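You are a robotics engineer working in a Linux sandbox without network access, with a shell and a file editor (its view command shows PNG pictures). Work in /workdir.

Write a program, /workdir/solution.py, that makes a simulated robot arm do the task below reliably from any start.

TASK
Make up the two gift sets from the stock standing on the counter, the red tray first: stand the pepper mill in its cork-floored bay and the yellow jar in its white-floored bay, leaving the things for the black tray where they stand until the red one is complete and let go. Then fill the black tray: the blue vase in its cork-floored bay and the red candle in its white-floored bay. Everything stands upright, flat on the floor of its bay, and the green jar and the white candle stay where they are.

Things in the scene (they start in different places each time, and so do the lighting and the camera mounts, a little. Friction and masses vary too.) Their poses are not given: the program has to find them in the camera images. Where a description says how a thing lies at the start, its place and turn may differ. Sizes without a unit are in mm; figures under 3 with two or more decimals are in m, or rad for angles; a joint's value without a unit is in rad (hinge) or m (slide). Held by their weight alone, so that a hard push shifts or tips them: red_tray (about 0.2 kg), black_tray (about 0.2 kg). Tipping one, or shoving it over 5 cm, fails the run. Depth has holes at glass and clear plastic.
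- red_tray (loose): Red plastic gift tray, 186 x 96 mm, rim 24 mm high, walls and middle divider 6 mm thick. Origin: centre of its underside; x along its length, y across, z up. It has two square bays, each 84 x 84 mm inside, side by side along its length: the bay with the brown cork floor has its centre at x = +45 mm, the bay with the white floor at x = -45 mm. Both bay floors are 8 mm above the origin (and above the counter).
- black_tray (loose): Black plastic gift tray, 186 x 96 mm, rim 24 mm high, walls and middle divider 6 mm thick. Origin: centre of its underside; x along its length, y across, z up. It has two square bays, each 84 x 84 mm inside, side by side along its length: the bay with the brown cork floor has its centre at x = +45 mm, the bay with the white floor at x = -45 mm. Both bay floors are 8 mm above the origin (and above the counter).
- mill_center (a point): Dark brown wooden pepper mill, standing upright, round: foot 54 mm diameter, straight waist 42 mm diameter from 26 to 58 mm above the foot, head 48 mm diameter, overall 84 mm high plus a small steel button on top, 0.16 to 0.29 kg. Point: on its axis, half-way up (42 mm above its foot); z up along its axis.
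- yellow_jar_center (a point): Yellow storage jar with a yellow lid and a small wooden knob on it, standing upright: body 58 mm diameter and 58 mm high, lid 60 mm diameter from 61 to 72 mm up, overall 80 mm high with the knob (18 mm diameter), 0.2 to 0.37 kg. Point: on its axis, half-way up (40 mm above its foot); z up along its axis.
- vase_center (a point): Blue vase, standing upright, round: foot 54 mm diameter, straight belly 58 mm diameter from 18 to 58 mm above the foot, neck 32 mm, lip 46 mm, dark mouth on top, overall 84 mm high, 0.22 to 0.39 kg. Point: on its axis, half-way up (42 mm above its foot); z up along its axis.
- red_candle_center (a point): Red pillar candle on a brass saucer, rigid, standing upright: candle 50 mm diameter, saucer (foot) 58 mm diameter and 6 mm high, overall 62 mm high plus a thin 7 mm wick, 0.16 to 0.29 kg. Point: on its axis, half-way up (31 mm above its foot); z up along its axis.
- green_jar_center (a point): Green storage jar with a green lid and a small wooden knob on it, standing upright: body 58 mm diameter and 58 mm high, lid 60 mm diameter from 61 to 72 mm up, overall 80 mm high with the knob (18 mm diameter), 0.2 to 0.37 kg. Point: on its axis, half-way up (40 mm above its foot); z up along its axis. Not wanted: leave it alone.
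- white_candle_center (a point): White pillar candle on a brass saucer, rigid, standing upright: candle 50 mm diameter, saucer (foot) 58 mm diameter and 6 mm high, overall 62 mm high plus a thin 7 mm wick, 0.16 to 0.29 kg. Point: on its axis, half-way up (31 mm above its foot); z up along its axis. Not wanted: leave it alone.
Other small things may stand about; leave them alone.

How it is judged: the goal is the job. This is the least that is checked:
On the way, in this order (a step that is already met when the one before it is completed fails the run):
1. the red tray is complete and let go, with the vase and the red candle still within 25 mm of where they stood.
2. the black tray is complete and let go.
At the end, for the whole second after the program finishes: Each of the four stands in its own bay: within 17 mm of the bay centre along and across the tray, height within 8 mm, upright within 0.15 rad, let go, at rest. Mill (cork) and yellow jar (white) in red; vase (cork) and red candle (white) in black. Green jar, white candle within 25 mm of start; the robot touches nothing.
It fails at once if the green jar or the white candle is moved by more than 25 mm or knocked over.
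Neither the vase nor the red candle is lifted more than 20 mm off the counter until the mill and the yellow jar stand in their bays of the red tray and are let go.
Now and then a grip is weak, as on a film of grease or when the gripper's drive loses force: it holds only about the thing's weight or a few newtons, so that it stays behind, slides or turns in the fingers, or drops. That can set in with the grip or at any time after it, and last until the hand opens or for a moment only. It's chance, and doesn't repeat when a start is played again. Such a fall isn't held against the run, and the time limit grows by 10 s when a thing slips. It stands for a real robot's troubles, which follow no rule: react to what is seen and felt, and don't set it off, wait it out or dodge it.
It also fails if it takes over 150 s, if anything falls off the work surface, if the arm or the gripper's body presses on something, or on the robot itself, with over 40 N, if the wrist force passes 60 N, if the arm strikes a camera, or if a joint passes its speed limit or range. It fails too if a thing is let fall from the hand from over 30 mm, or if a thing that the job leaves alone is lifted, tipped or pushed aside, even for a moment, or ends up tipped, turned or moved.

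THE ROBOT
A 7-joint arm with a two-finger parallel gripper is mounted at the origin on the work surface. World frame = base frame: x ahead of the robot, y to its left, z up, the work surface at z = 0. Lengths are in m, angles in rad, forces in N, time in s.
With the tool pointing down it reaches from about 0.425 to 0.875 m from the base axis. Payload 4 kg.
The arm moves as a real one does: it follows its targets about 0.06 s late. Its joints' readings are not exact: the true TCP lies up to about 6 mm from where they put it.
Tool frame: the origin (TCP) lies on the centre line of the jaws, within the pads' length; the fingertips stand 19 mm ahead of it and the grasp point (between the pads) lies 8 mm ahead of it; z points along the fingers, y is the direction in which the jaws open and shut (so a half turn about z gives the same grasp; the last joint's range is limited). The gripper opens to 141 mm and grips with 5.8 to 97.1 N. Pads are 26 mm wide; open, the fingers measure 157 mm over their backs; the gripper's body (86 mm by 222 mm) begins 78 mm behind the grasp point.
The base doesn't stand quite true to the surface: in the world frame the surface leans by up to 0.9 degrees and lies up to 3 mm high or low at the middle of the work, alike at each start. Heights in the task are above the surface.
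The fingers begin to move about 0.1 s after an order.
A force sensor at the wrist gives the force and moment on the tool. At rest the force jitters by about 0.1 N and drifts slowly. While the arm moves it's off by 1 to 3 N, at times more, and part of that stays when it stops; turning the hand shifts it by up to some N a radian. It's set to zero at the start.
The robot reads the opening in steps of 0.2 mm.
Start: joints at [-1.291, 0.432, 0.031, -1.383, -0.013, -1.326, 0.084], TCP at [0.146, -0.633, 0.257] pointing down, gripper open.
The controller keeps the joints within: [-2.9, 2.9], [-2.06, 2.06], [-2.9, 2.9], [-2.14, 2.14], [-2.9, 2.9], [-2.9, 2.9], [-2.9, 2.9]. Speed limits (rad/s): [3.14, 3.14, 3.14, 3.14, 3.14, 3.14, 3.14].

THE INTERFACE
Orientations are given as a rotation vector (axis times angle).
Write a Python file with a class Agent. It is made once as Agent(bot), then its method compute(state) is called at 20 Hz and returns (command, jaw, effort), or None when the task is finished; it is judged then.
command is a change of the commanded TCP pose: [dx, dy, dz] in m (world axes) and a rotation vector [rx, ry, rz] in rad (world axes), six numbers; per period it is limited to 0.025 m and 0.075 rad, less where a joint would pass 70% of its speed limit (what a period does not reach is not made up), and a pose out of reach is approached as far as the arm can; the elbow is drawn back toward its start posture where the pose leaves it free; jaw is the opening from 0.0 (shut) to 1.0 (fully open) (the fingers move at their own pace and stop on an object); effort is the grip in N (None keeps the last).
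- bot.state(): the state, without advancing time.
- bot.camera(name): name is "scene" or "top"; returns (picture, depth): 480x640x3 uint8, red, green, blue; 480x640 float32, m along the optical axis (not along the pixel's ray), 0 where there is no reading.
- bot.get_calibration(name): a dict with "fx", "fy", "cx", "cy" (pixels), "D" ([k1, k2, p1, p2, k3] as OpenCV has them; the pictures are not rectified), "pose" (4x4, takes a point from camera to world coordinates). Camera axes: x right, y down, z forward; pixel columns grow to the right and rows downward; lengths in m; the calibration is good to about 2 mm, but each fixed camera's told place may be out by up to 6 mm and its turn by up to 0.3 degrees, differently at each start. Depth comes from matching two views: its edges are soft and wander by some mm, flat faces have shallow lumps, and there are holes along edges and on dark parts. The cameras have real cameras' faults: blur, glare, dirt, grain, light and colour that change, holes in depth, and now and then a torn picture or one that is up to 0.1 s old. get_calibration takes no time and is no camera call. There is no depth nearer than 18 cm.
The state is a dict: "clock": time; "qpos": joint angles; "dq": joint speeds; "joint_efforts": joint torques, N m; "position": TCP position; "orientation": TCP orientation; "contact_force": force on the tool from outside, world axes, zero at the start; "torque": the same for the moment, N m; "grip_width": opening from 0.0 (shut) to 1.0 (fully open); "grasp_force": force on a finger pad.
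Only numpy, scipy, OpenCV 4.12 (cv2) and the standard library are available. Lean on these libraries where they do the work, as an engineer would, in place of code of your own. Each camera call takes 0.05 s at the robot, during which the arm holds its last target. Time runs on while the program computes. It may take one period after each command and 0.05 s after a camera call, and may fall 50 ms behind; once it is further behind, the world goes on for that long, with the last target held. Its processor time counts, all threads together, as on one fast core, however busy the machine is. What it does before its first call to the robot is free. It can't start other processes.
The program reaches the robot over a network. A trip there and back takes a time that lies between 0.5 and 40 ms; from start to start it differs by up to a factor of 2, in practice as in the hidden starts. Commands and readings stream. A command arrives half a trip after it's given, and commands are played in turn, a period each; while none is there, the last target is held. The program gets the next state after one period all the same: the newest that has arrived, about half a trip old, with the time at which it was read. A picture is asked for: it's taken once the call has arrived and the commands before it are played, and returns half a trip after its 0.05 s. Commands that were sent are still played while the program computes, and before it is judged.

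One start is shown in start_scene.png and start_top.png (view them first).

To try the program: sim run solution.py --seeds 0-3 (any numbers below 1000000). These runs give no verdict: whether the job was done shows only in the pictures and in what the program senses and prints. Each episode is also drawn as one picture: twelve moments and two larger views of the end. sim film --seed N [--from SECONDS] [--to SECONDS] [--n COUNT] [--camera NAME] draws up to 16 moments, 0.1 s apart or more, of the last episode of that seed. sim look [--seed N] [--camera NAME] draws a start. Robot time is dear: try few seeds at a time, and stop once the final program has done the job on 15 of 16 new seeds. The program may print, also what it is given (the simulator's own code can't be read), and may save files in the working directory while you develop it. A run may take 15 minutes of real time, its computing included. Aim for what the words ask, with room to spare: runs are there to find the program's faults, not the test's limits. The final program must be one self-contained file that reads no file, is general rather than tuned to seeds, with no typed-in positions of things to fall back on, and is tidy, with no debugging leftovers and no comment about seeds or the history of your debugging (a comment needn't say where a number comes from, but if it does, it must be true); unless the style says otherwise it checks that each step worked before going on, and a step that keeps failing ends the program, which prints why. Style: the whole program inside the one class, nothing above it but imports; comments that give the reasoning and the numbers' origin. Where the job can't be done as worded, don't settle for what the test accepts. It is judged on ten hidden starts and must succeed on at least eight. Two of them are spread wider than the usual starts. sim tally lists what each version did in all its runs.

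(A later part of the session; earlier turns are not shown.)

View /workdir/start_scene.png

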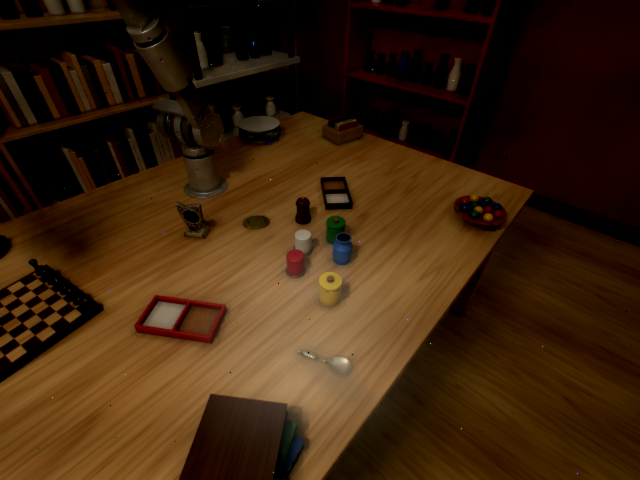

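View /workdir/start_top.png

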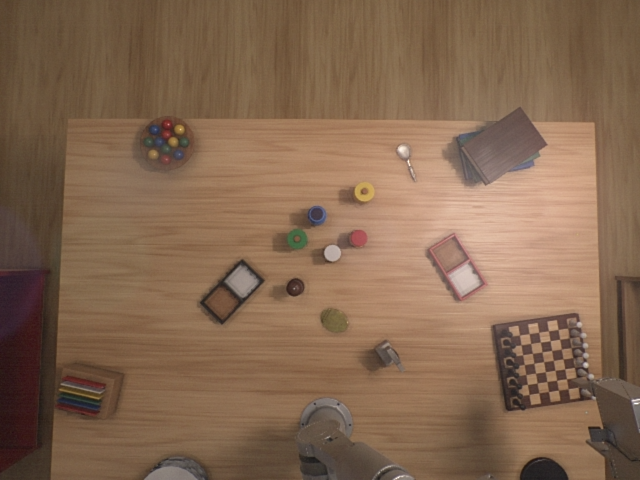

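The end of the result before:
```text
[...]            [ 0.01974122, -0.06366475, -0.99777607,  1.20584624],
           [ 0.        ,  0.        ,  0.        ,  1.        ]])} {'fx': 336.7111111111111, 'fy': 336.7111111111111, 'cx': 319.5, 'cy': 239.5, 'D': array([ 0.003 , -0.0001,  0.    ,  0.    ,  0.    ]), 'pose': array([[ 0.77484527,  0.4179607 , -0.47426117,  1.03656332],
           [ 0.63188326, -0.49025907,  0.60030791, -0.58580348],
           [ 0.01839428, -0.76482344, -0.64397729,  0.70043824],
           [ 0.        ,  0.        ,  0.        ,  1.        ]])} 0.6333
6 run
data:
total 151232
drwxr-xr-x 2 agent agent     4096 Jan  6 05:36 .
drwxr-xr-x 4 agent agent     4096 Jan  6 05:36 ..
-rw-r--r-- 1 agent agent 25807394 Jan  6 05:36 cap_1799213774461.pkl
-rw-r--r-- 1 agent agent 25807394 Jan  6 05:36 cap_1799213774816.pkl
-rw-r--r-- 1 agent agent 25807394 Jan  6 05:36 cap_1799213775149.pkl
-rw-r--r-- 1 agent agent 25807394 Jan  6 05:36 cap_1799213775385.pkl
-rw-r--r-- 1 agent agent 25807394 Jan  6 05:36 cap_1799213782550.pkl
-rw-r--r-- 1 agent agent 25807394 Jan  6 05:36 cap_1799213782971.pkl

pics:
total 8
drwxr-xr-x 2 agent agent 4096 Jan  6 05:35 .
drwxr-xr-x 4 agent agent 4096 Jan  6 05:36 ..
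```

```bash
cd /workdir; cat > v.py <<'E'
import pickle,glob,cv2,numpy as np
fs=sorted(glob.glob('data/cap_*.pkl'))
T=[];S=[];H=[]
for f in fs:
    d=pickle.load(open(f,'rb'))
    print(f,d['top_cal']['pose'][:3,3])
    T.append(d['top'][0][0]);S.append(d['scene'][0][0])
g=lambda L:np.vstack([np.hstack(L[:3]),np.hstack(L[3:6])])[...,::-1]
cv2.imwrite('t.png',g(T));cv2.imwrite('s.png',g(S))
E
python3 v.py
```

View /workdir/t.png

View /workdir/s.png

```text
data/cap_1799213774461.pkl [0.48820616 0.01965914 1.22177846]
data/cap_1799213774816.pkl [0.47411612 0.03566089 1.22295178]
data/cap_1799213775149.pkl [0.46289834 0.01916985 1.21603238]
data/cap_1799213775385.pkl [0.48144685 0.00886414 1.19447644]
data/cap_1799213782550.pkl [0.4654387  0.00684514 1.2171501 ]
data/cap_1799213782971.pkl [0.47474048 0.03038982 1.20584624]
```

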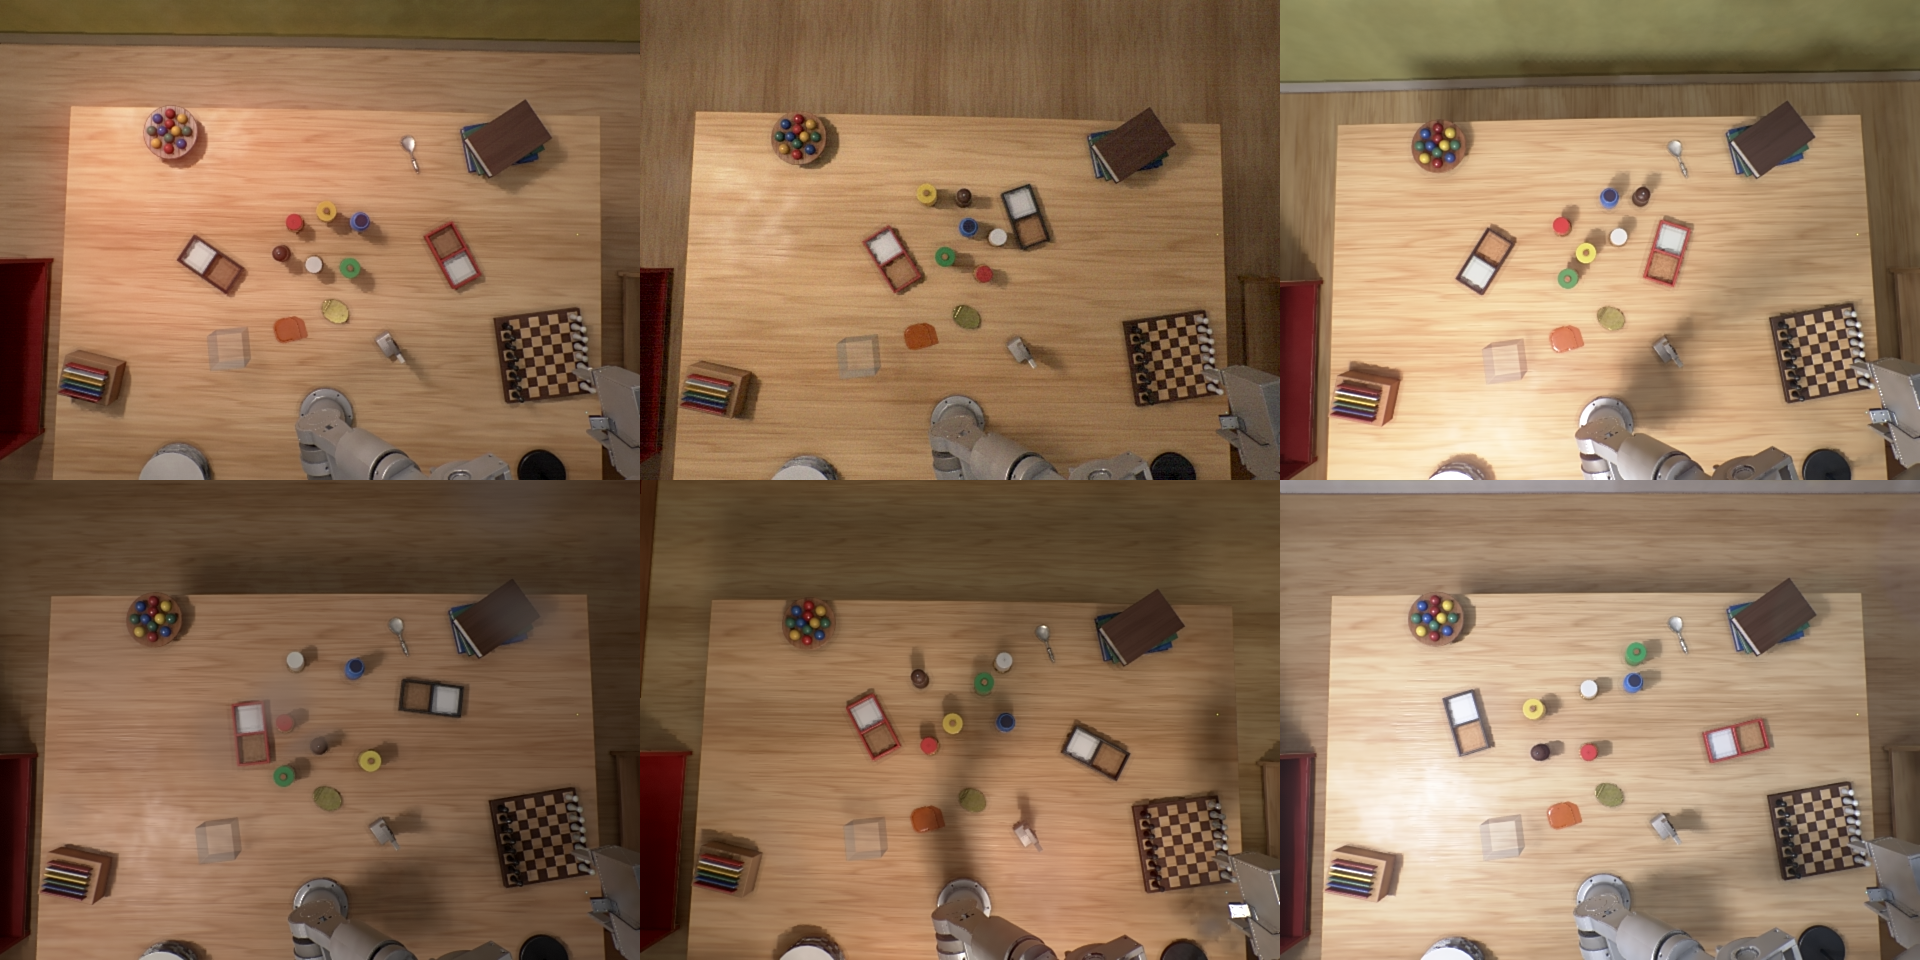

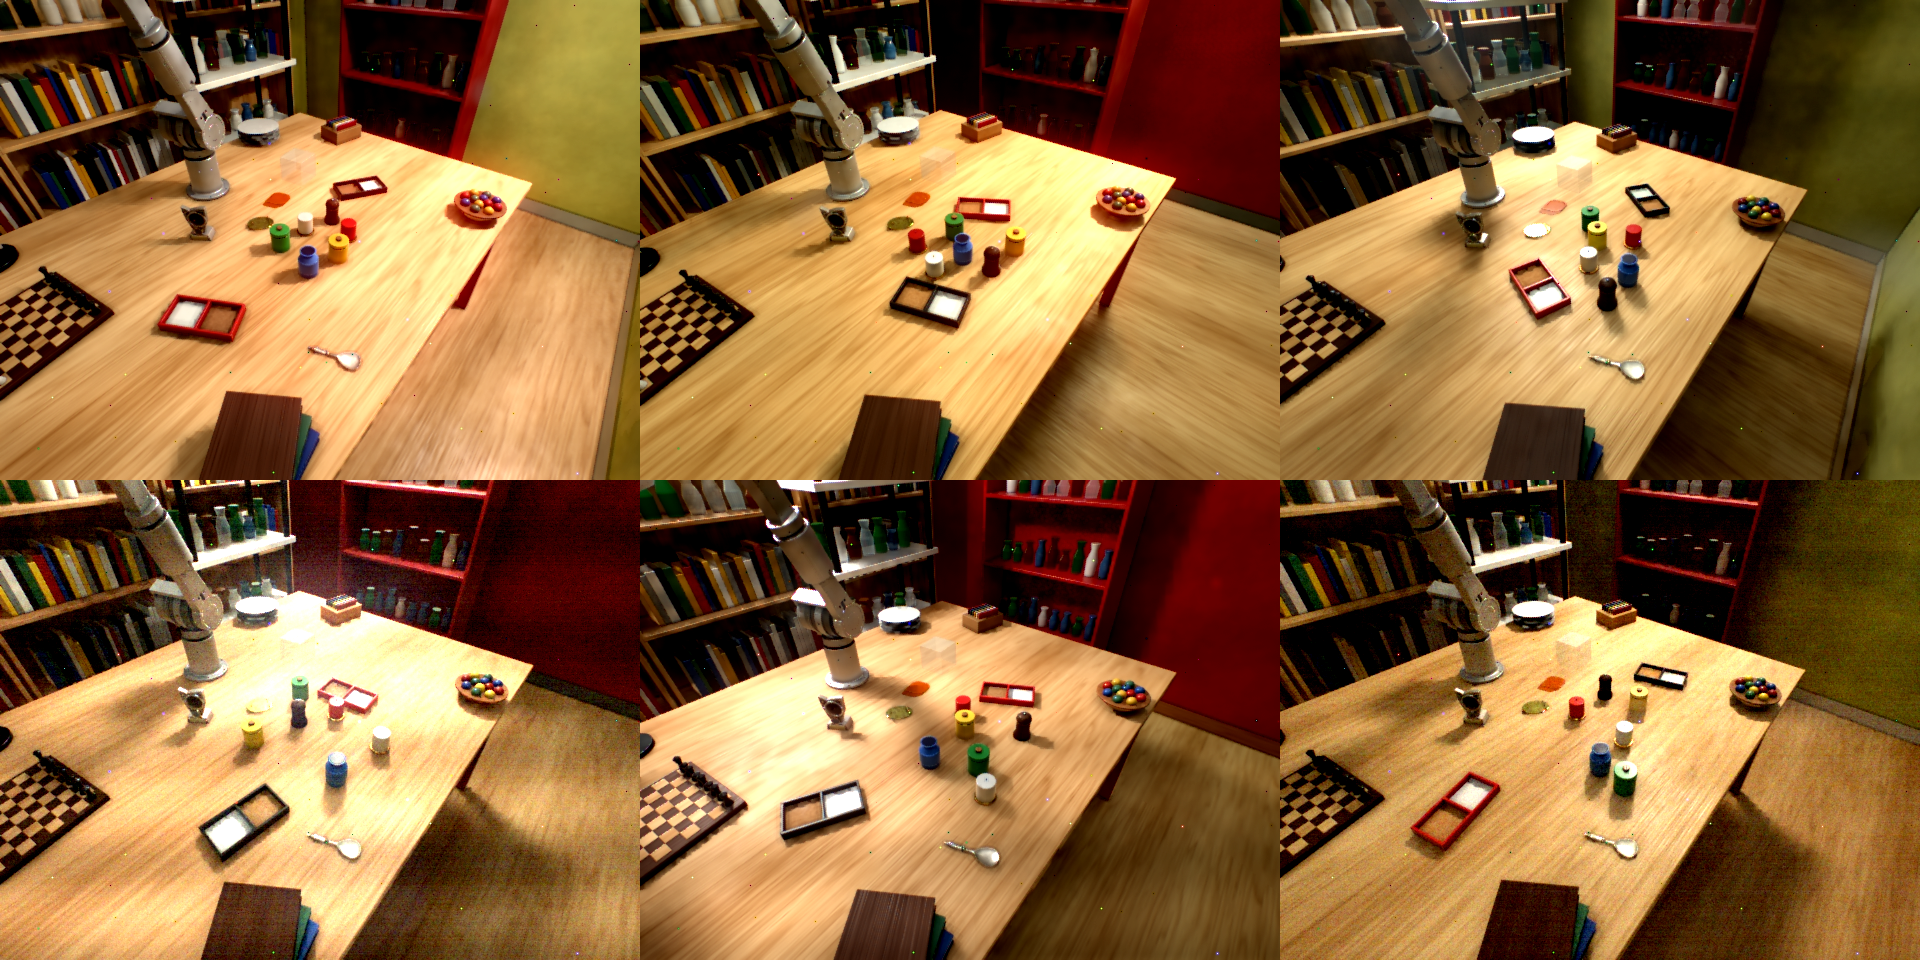

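```bash
cd /workdir; cat > v2.py <<'E'
import pickle,glob,cv2,numpy as np
fs=sorted(glob.glob('data/cap_*.pkl'))
def cloud(cal,dep):
    K=np.array([[cal['fx'],0,cal['cx']],[0,cal['fy'],cal['cy']],[0,0,1]])
    u,v=np.meshgrid(np.arange(640.),np.arange(480.))
    n=cv2.undistortPoints(np.stack([u,v],-1).reshape(-1,1,2),K,cal['D']).reshape(480,640,2)
    p=np.dstack([n*dep[...,None],dep])
    return p@cal['pose'][:3,:3].T+cal['pose'][:3,3]
for name,box in(('top',(150,320,170,500)),('scene',(170,380,150,450))):
  rows=[]
  for f in [fs[i] for i in (0,1,3)]:
    d=pickle.load(open(f,'rb'))
    D=np.array([x[1] for x in d[name]]);D[D==0]=np.nan
    dep=np.nanmedian(D,0)
    P=cloud(d[name+'_cal'],dep)
    m=(P[...,0]>.3)&(P[...,0]<.85)&(abs(P[...,1])<.5)&(abs(P[...,2])<.02)
    for i in range(3):
        A=np.c_[P[m][:,:2],np.ones(m.sum())];c=np.linalg.lstsq(A,P[m][:,2],rcond=None)[0]
        h=P[...,2]-P[...,0]*c[0]-P[...,1]*c[1]-c[2]
        m&=abs(h)<.008
    print(name,c,c@[.6,0,1],h[m].std(),np.nanmedian(np.nanstd(D,0)[m]))
    im=cv2.applyColorMap(np.clip((np.nan_to_num(h)+.01)/.1*255,0,255).astype('u1'),cv2.COLORMAP_TURBO);im[np.isnan(h)]=0
    rgb=np.median([x[0] for x in d[name]],0).astype('u1')[...,::-1]
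    a,b,c,e=box
    rows.append(np.hstack([cv2.resize(x[a:b,c:e],None,fx=3,fy=3,interpolation=cv2.INTER_NEAREST) for x in(rgb,im)]))
  cv2.imwrite(name+'.png',np.vstack(rows))
E
python3 v2.py 2>&1 | grep -v -i warn
```

View /workdir/top.png

View /workdir/scene.png

```text
  dep=np.nanmedian(D,0)
  var = nanvar(a, axis=axis, dtype=dtype, out=out, ddof=ddof,
top [ 0.00547316 -0.00579832 -0.0037483 ] -0.0004644033133934847 0.002173091426542491 0.0027016813
top [ 0.00915112 -0.00191979  0.00195528] 0.007445958310249025 0.0021564450744594142 0.0026881183
top [ 0.00608032 -0.00123143 -0.00397886] -0.000330666230631558 0.0021063616292561864 0.0026011087
scene [ 0.00695905 -0.00428393 -0.00789442] -0.0037189929424583934 0.0018346492277427167 0.0019845525
scene [ 0.00542161  0.00182917 -0.003251  ] 1.969860617018291e-06 0.0017428260737761929 0.0019453103
scene [0.00259391 0.00096019 0.00748406] 0.009040404736869595 0.0019236546195217853 0.0019428573
```

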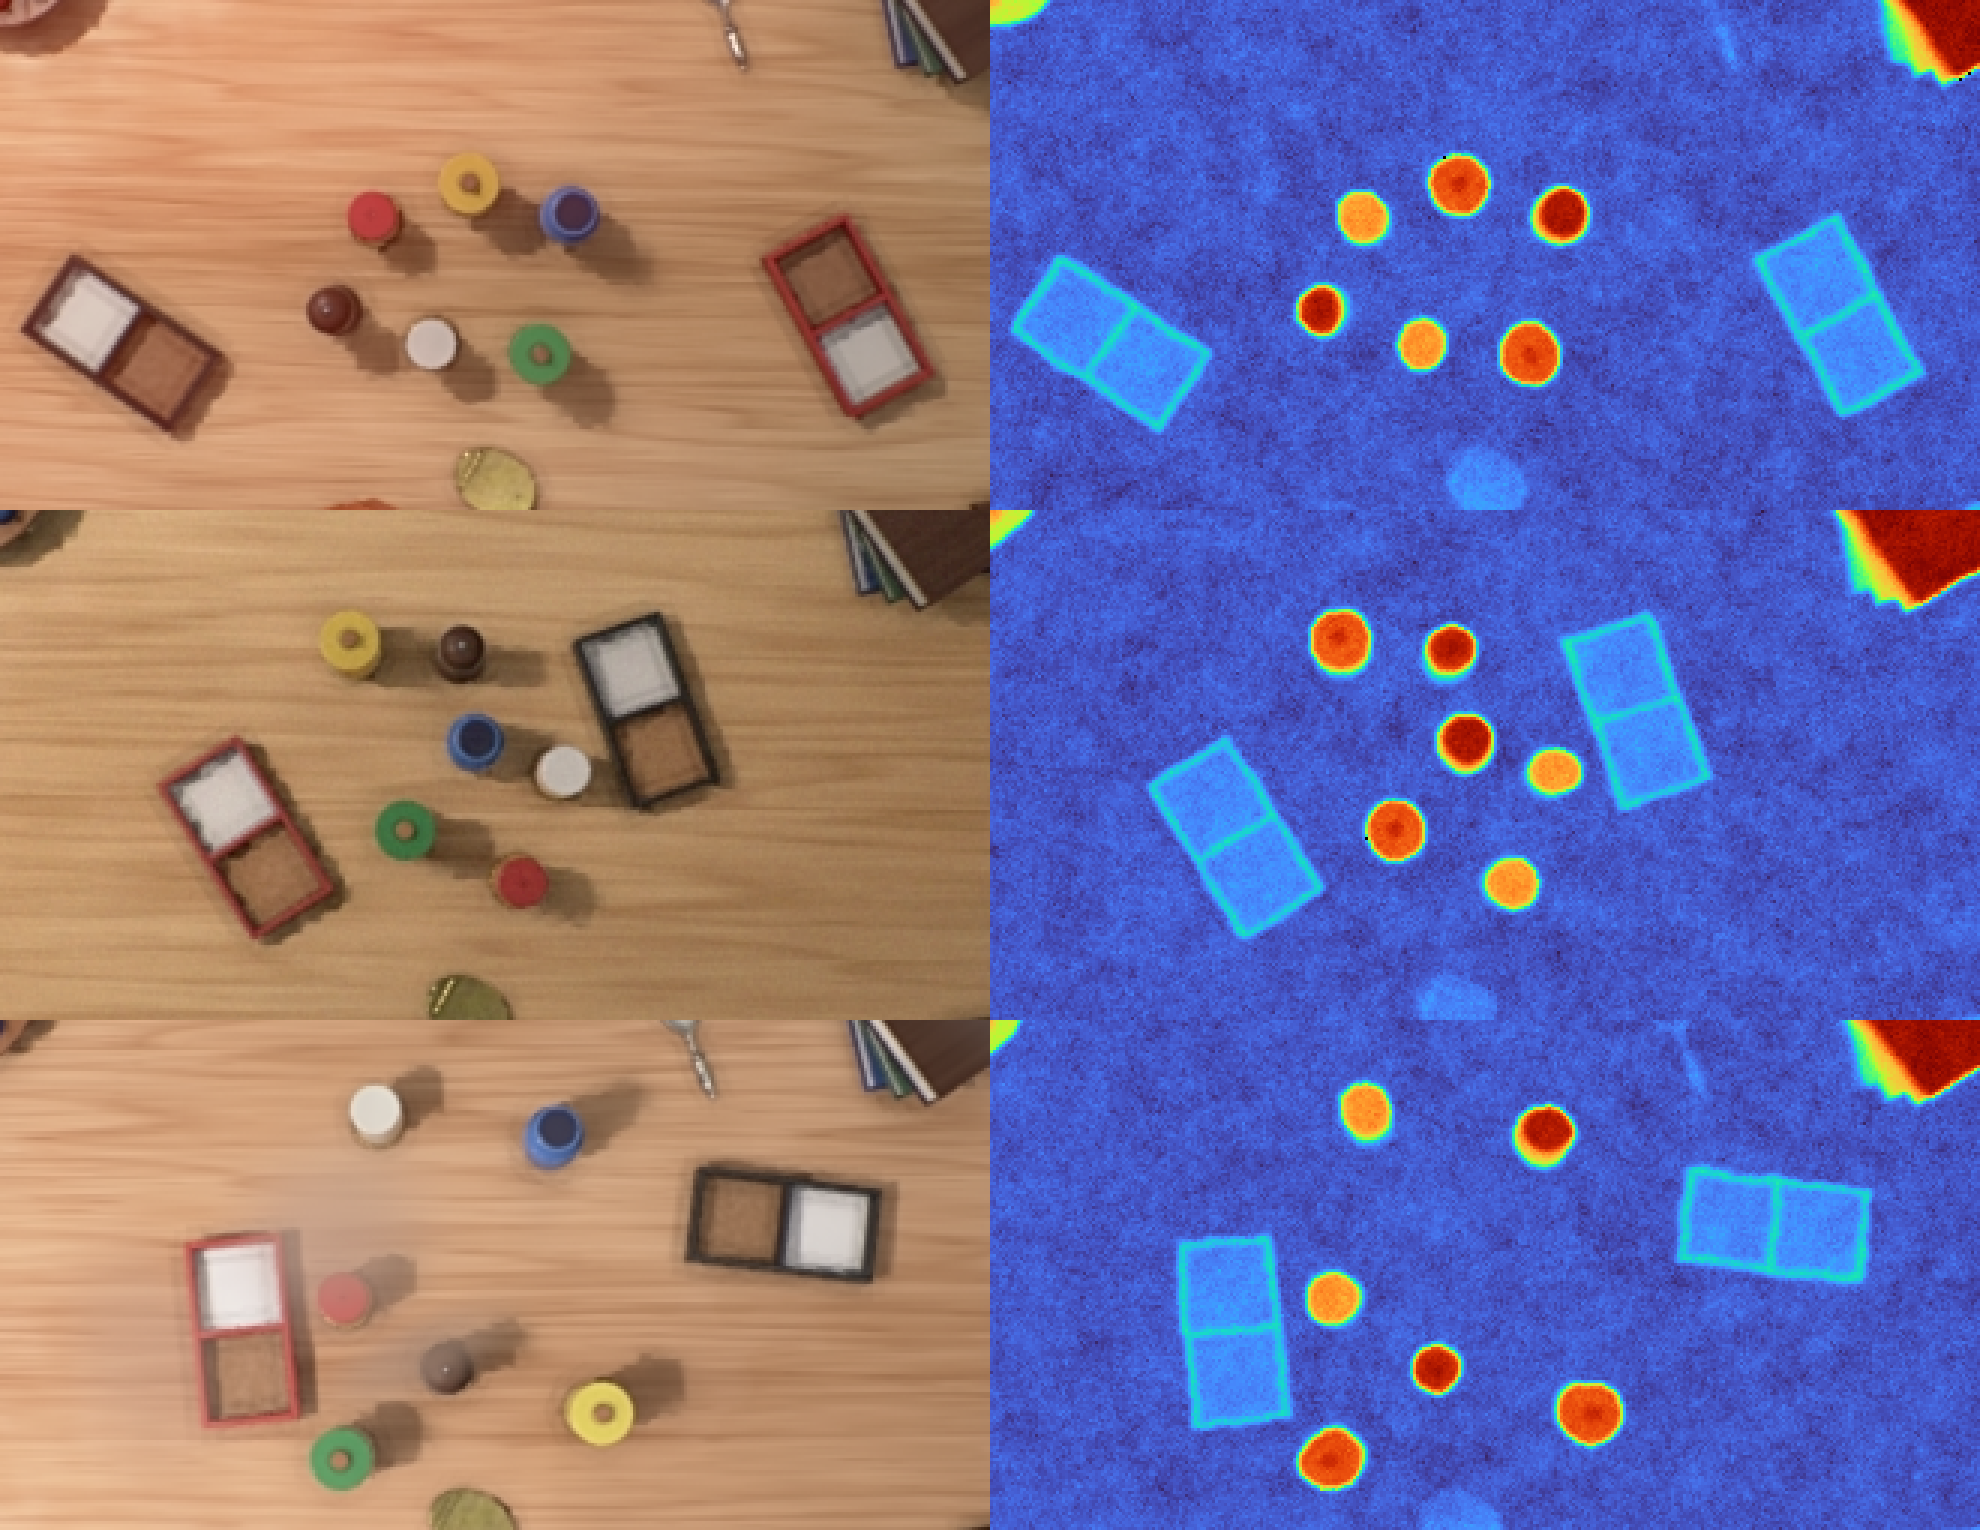

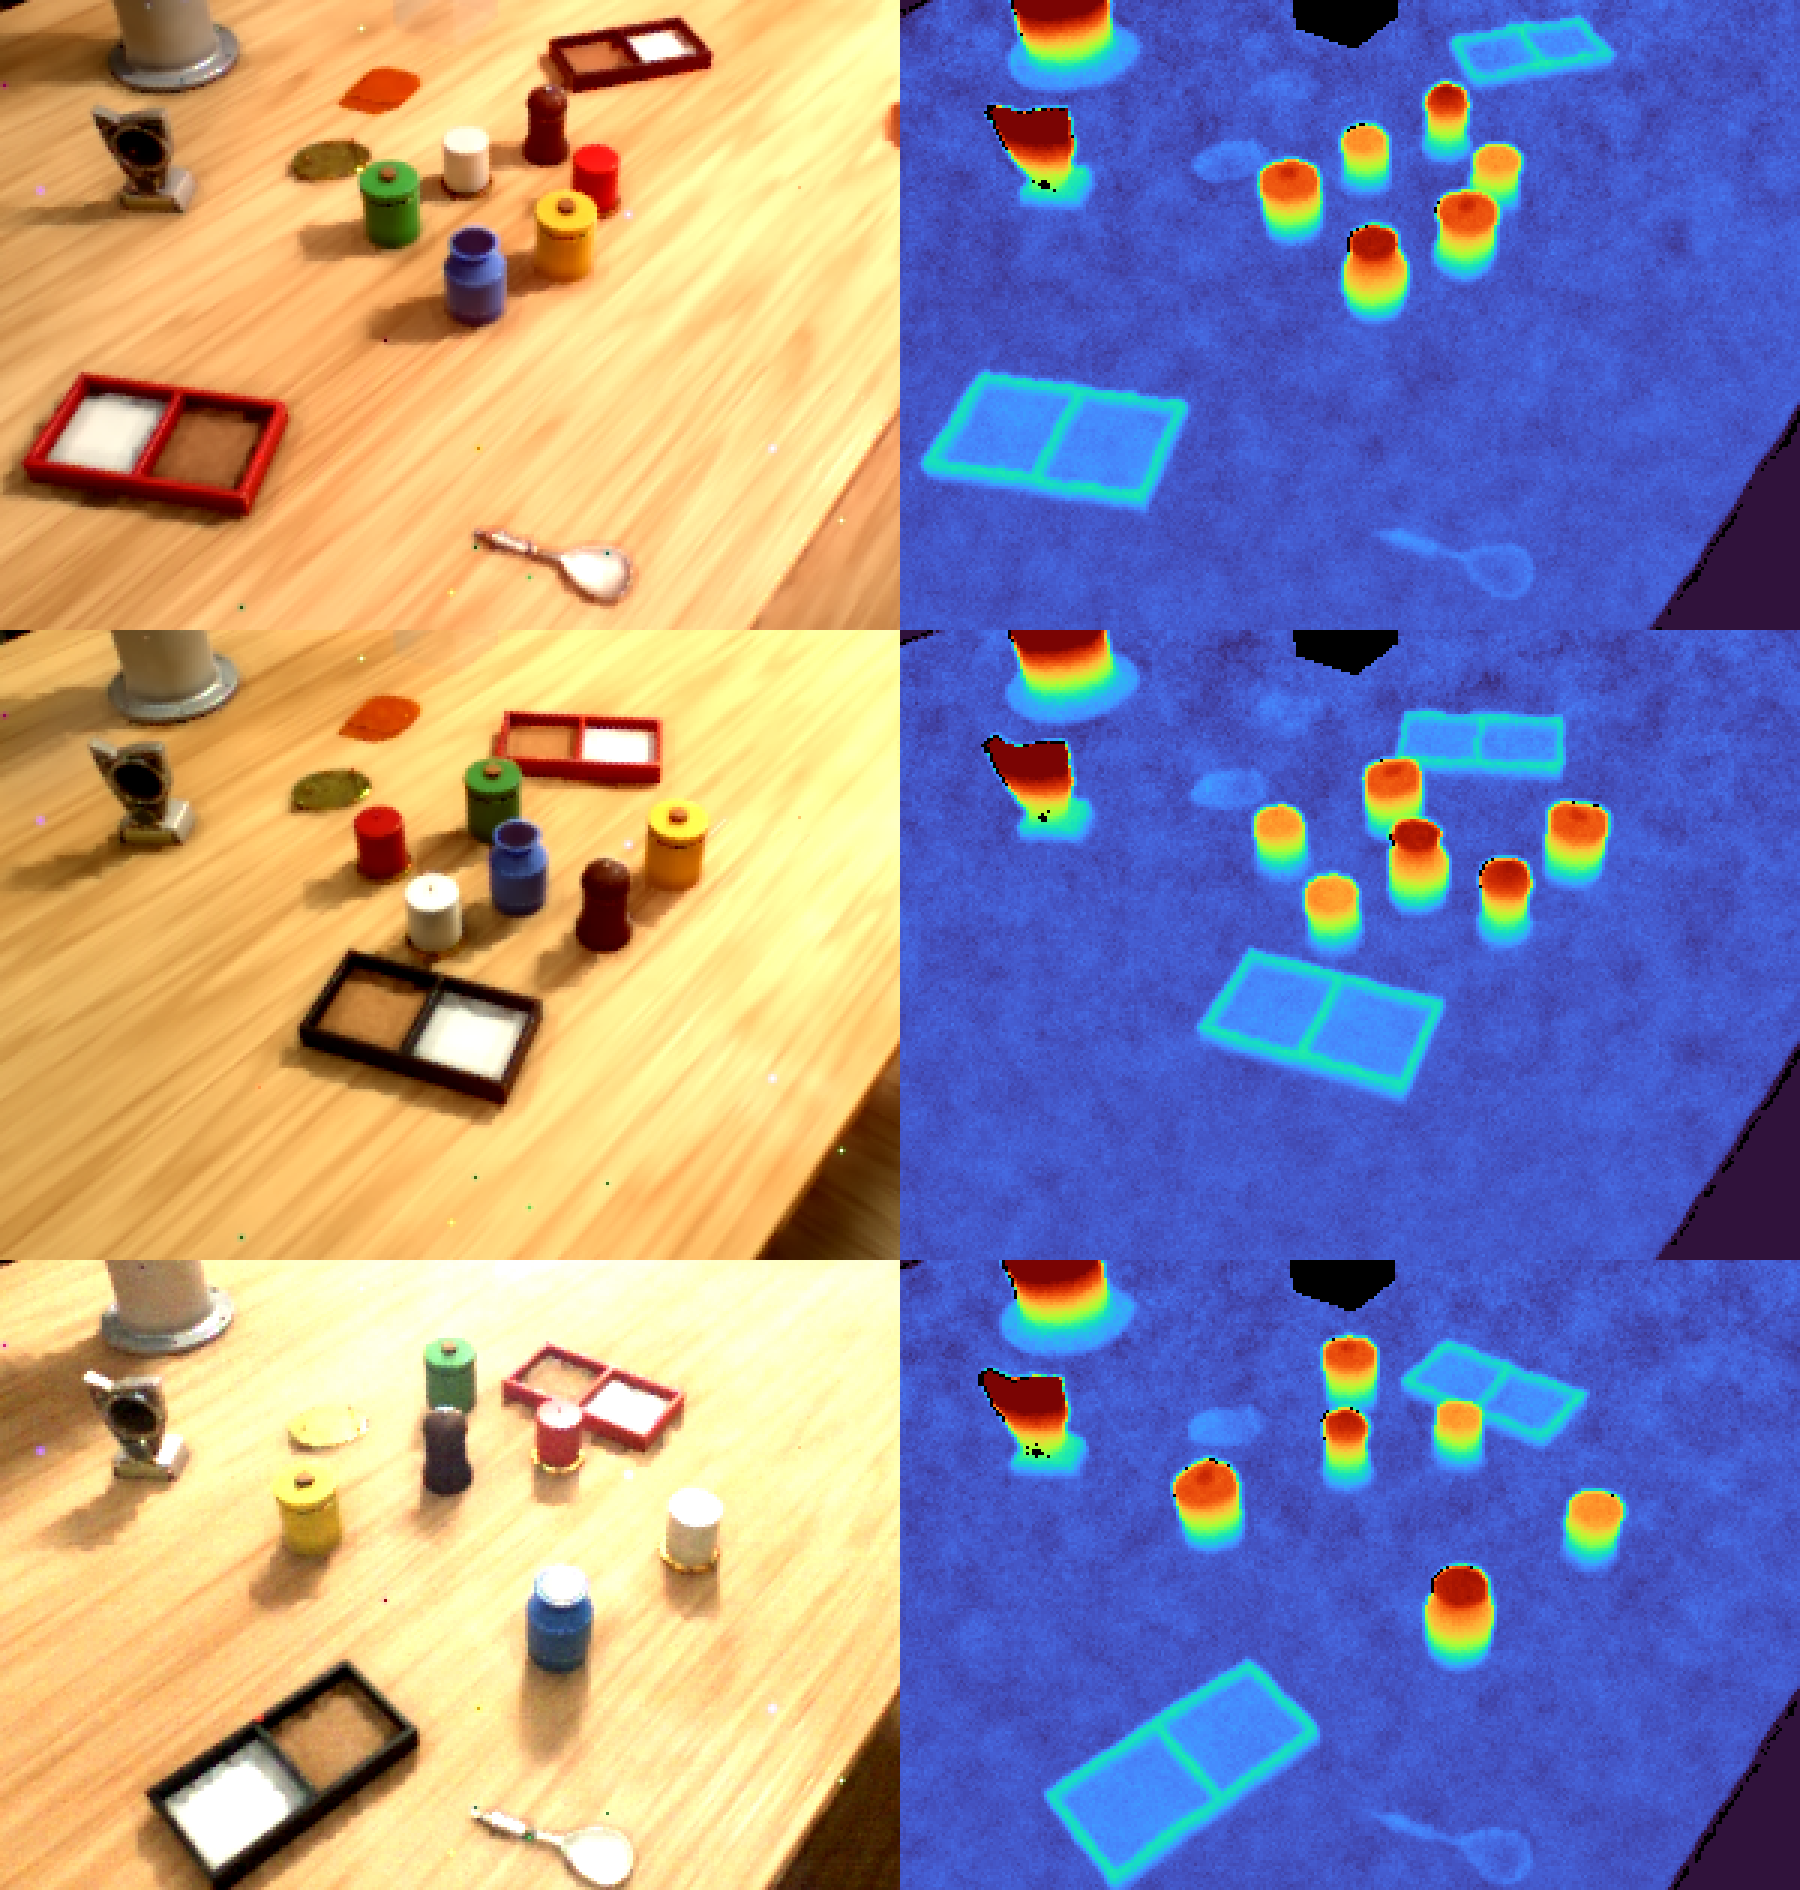

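```bash
cd /workdir; cat > probe.py <<'E'
import numpy as np, pickle, time
from scipy.spatial.transform import Rotation as R
class Agent:
    def __init__(s,bot):
        s.bot=bot; s.g=None; s.log=[]
    def compute(s,st):
        s.st=st; s.log.append(st)
        if s.g is None:
            s.p=st['position'].copy(); s.r=R.from_rotvec(st['orientation']); s.g=s.run(); s.jaw=1
        return next(s.g,None)
    def move(s,p,r,T):
        p0,r0=s.p,s.r; w=(r*r0.inv()).as_rotvec(); n=int(T*20); l=0
        for i in range(1,n+1):
            t=i/n; a=t**3*(10-15*t+6*t*t)
            yield np.r_[(p-p0)*(a-l),w*(a-l)],s.jaw,40
            l=a
        s.p,s.r=np.array(p),r
        for i in range(10): yield np.zeros(6),s.jaw,40
    def snap(s):
        d={'st':s.st}
        for n in('top','scene'):
            d[n]=[s.bot.camera(n) for i in range(5)]
            d[n+'_cal']=s.bot.get_calibration(n)
        print(np.round(s.st['position']-s.p,4),np.round((R.from_rotvec(s.st['orientation'])*s.r.inv()).as_rotvec(),4),s.st['qpos'].round(2),s.st['contact_force'].round(2),s.st['grip_width'])
        return d
    def run(s):
        D=[s.snap()]
        dn=lambda y:R.from_euler('z',y)*R.from_euler('x',np.pi)
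        s.jaw=.62
        for p,r,T in[([.6,-.3,.2],dn(-.7),2.5),([.6,-.3,.13],dn(.8),2),([.7,-.1,.13],dn(0),1.5),([.55,.25,.13],dn(-.7),2),([.55,.0,.13],dn(-1.5),2),([.6,0,.2],R.from_euler('x',.8)*dn(1.57-3.14),2),([.7,0,.2],R.from_euler('y',-.9)*dn(0),3)]:
            yield from s.move(np.array(p),r,T)
            D.append(s.snap())
        pickle.dump((D,s.log),open('data/probe_%d.pkl'%(time.time()*1000),'wb'))
E
sim run probe.py --seeds 0-1; ls pics
cat > v3.py <<'E'
import pickle,glob,cv2,numpy as np
D,log=pickle.load(open(sorted(glob.glob('data/probe_*'))[0],'rb'))
rows=[np.hstack([np.median([x[0] for x in d[n]],0).astype('u1')[:400,100:560,::-1] for d in DD]) for DD in (D[:4],D[4:]) for n in('scene','top')]
cv2.imwrite('t.png',np.vstack(rows))
E
python3 v3.py
```

View /workdir/t.png

```text
seed 0: stopped at 22.67 s: the program stopped with an error, or used up its computing time (22.67 s)
  peaks (forces smoothed over 0.04 s; joint_speed as a share of its limit): {'wrist_N': 3.0, 'joint_speed': 0.42}
  printed:
    Traceback (most recent call last):
      File "/workdir/probe.py", line 10, in compute
        return next(s.g,None)
      File "/workdir/probe.py", line 33, in run
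        pickle.dump((D,s.log),open('data/probe_%d.pkl'%(time.time()*1000),'wb'))
        ~~~~~~~~~~~^^^^^^^^^^^^^^^^^^^^^^^^^^^^^^^^^^^^^^^^^^^^^^^^^^^^^^^^^^^^^
    OSError: [Errno 27] File too large
    [0. 0. 0.] [0. 0. 0.] [-1.29  0.43  0.03 -1.39 -0.01 -1.32  0.09] [0. 0. 0.] 0.999402220324509
    [-0.0039 -0.0022  0.0022] [-0.0027 -0.0009 -0.0049] [-0.53  0.47  0.19 -1.45 -0.1  -1.23  0.38] [-0.2   0.1  -0.21] 0.619442072302875
    [-0.0029  0.0014  0.0017] [ 0.0019 -0.0012  0.0012] [-0.57  0.52  0.27 -1.55 -0.15 -1.09 -1.08] [-0.84 -0.46  0.05] 0.619442072302875
    [-0.0042 -0.0056  0.0023] [-0.0018 -0.0026 -0.0103] [-0.12  0.61  0.06 -1.4  -0.04 -1.13 -0.04] [-0.82 -0.8  -0.03] 0.619442072302875
    [-0.0027 -0.0046  0.0023] [-0.0027 -0.0011 -0.0096] [ 0.54  0.45 -0.05 -1.67  0.02 -1.02  1.19] [-0.08  0.37  0.03] 0.619442072302875
    [-0.0037 -0.002   0.0021] [-0.0026  0.0012 -0.0048] [ 0.24  0.39 -0.2  -1.78  0.09 -0.98  1.51] [ 0.21  0.2  -0.21] 0.619442072302875
    [-0.0032 -0.002   0.0013] [-0.0012  0.0054 -0.0019] [-0.43  0.53  0.14 -1.53  0.69 -1.42  1.04] [0.05 0.03 0.43] 0.619442072302875
    [-0.0047 -0.0041  0.0002] [ 0.0023  0.0002 -0.0067] [ 0.41  0.32 -0.36 -2.11 -0.05  0.17  0.19] [-0.44 -0.05 -0.52] 0.619442072302875
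seed 1: stopped at 22.67 s: the program stopped with an error, or used up its computing time (22.67 s)
  peaks (forces smoothed over 0.04 s; joint_speed as a share of its limit): {'wrist_N': 3.0, 'joint_speed': 0.42}
  printed:
    Traceback (most recent call last):
      File "/workdir/probe.py", line 10, in compute
        return next(s.g,None)
      File "/workdir/probe.py", line 33, in run
        pickle.dump((D,s.log),open('data/probe_%d.pkl'%(time.time()*1000),'wb'))
        ~~~~~~~~~~~^^^^^^^^^^^^^^^^^^^^^^^^^^^^^^^^^^^^^^^^^^^^^^^^^^^^^^^^^^^^^
    OSError: [Errno 27] File too large
    [0. 0. 0.] [0. 0. 0.] [-1.29  0.43  0.03 -1.39 -0.01 -1.32  0.09] [0. 0. 0.] 0.999402220324509
    [-0.0039 -0.0022  0.0023] [-0.0027 -0.0009 -0.0049] [-0.53  0.47  0.19 -1.45 -0.1  -1.23  0.38] [0.13 0.28 0.14] 0.619442072302875
    [-0.0029  0.0014  0.0017] [ 0.0019 -0.0012  0.0011] [-0.57  0.52  0.27 -1.55 -0.15 -1.09 -1.08] [-0.14  1.06  0.01] 0.619442072302875
    [-0.0042 -0.0056  0.0023] [-0.0018 -0.0026 -0.0103] [-0.12  0.61  0.06 -1.4  -0.04 -1.13 -0.04] [ 0.15  0.27 -0.03] 0.619442072302875
    [-0.0027 -0.0046  0.0023] [-0.0027 -0.0011 -0.0096] [ 0.54  0.45 -0.05 -1.67  0.02 -1.02  1.19] [ 0.34  0.33 -0.24] 0.619442072302875
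    [-0.0037 -0.002   0.0022] [-0.0026  0.0012 -0.0048] [ 0.24  0.39 -0.2  -1.78  0.09 -0.98  1.51] [ 0.09  0.01 -0.07] 0.619442072302875
    [-0.0032 -0.002   0.0013] [-0.0012  0.0054 -0.0019] [-0.43  0.53  0.14 -1.53  0.69 -1.42  1.04] [-0.01  0.07 -0.23] 0.619442072302875
    [-0.0047 -0.0041  0.0002] [ 0.0023  0.0003 -0.0067] [ 0.41  0.32 -0.36 -2.11 -0.05  0.17  0.19] [-0.05  0.56  0.2 ] 0.619442072302875
seed 0 drawn, picture: /workdir/pics/film_8_0.png
seed 1 drawn, picture: /workdir/pics/film_8_1.png
2 run
film_8_0.png
film_8_1.png
Traceback (most recent call last):
  File "/workdir/v3.py", line 2, in <module>
    D,log=pickle.load(open(sorted(glob.glob('data/probe_*'))[0],'rb'))
          ~~~~~~~~~~~^^^^^^^^^^^^^^^^^^^^^^^^^^^^^^^^^^^^^^^^^^^^^^^^^
_pickle.UnpicklingError: pickle data was truncated
```

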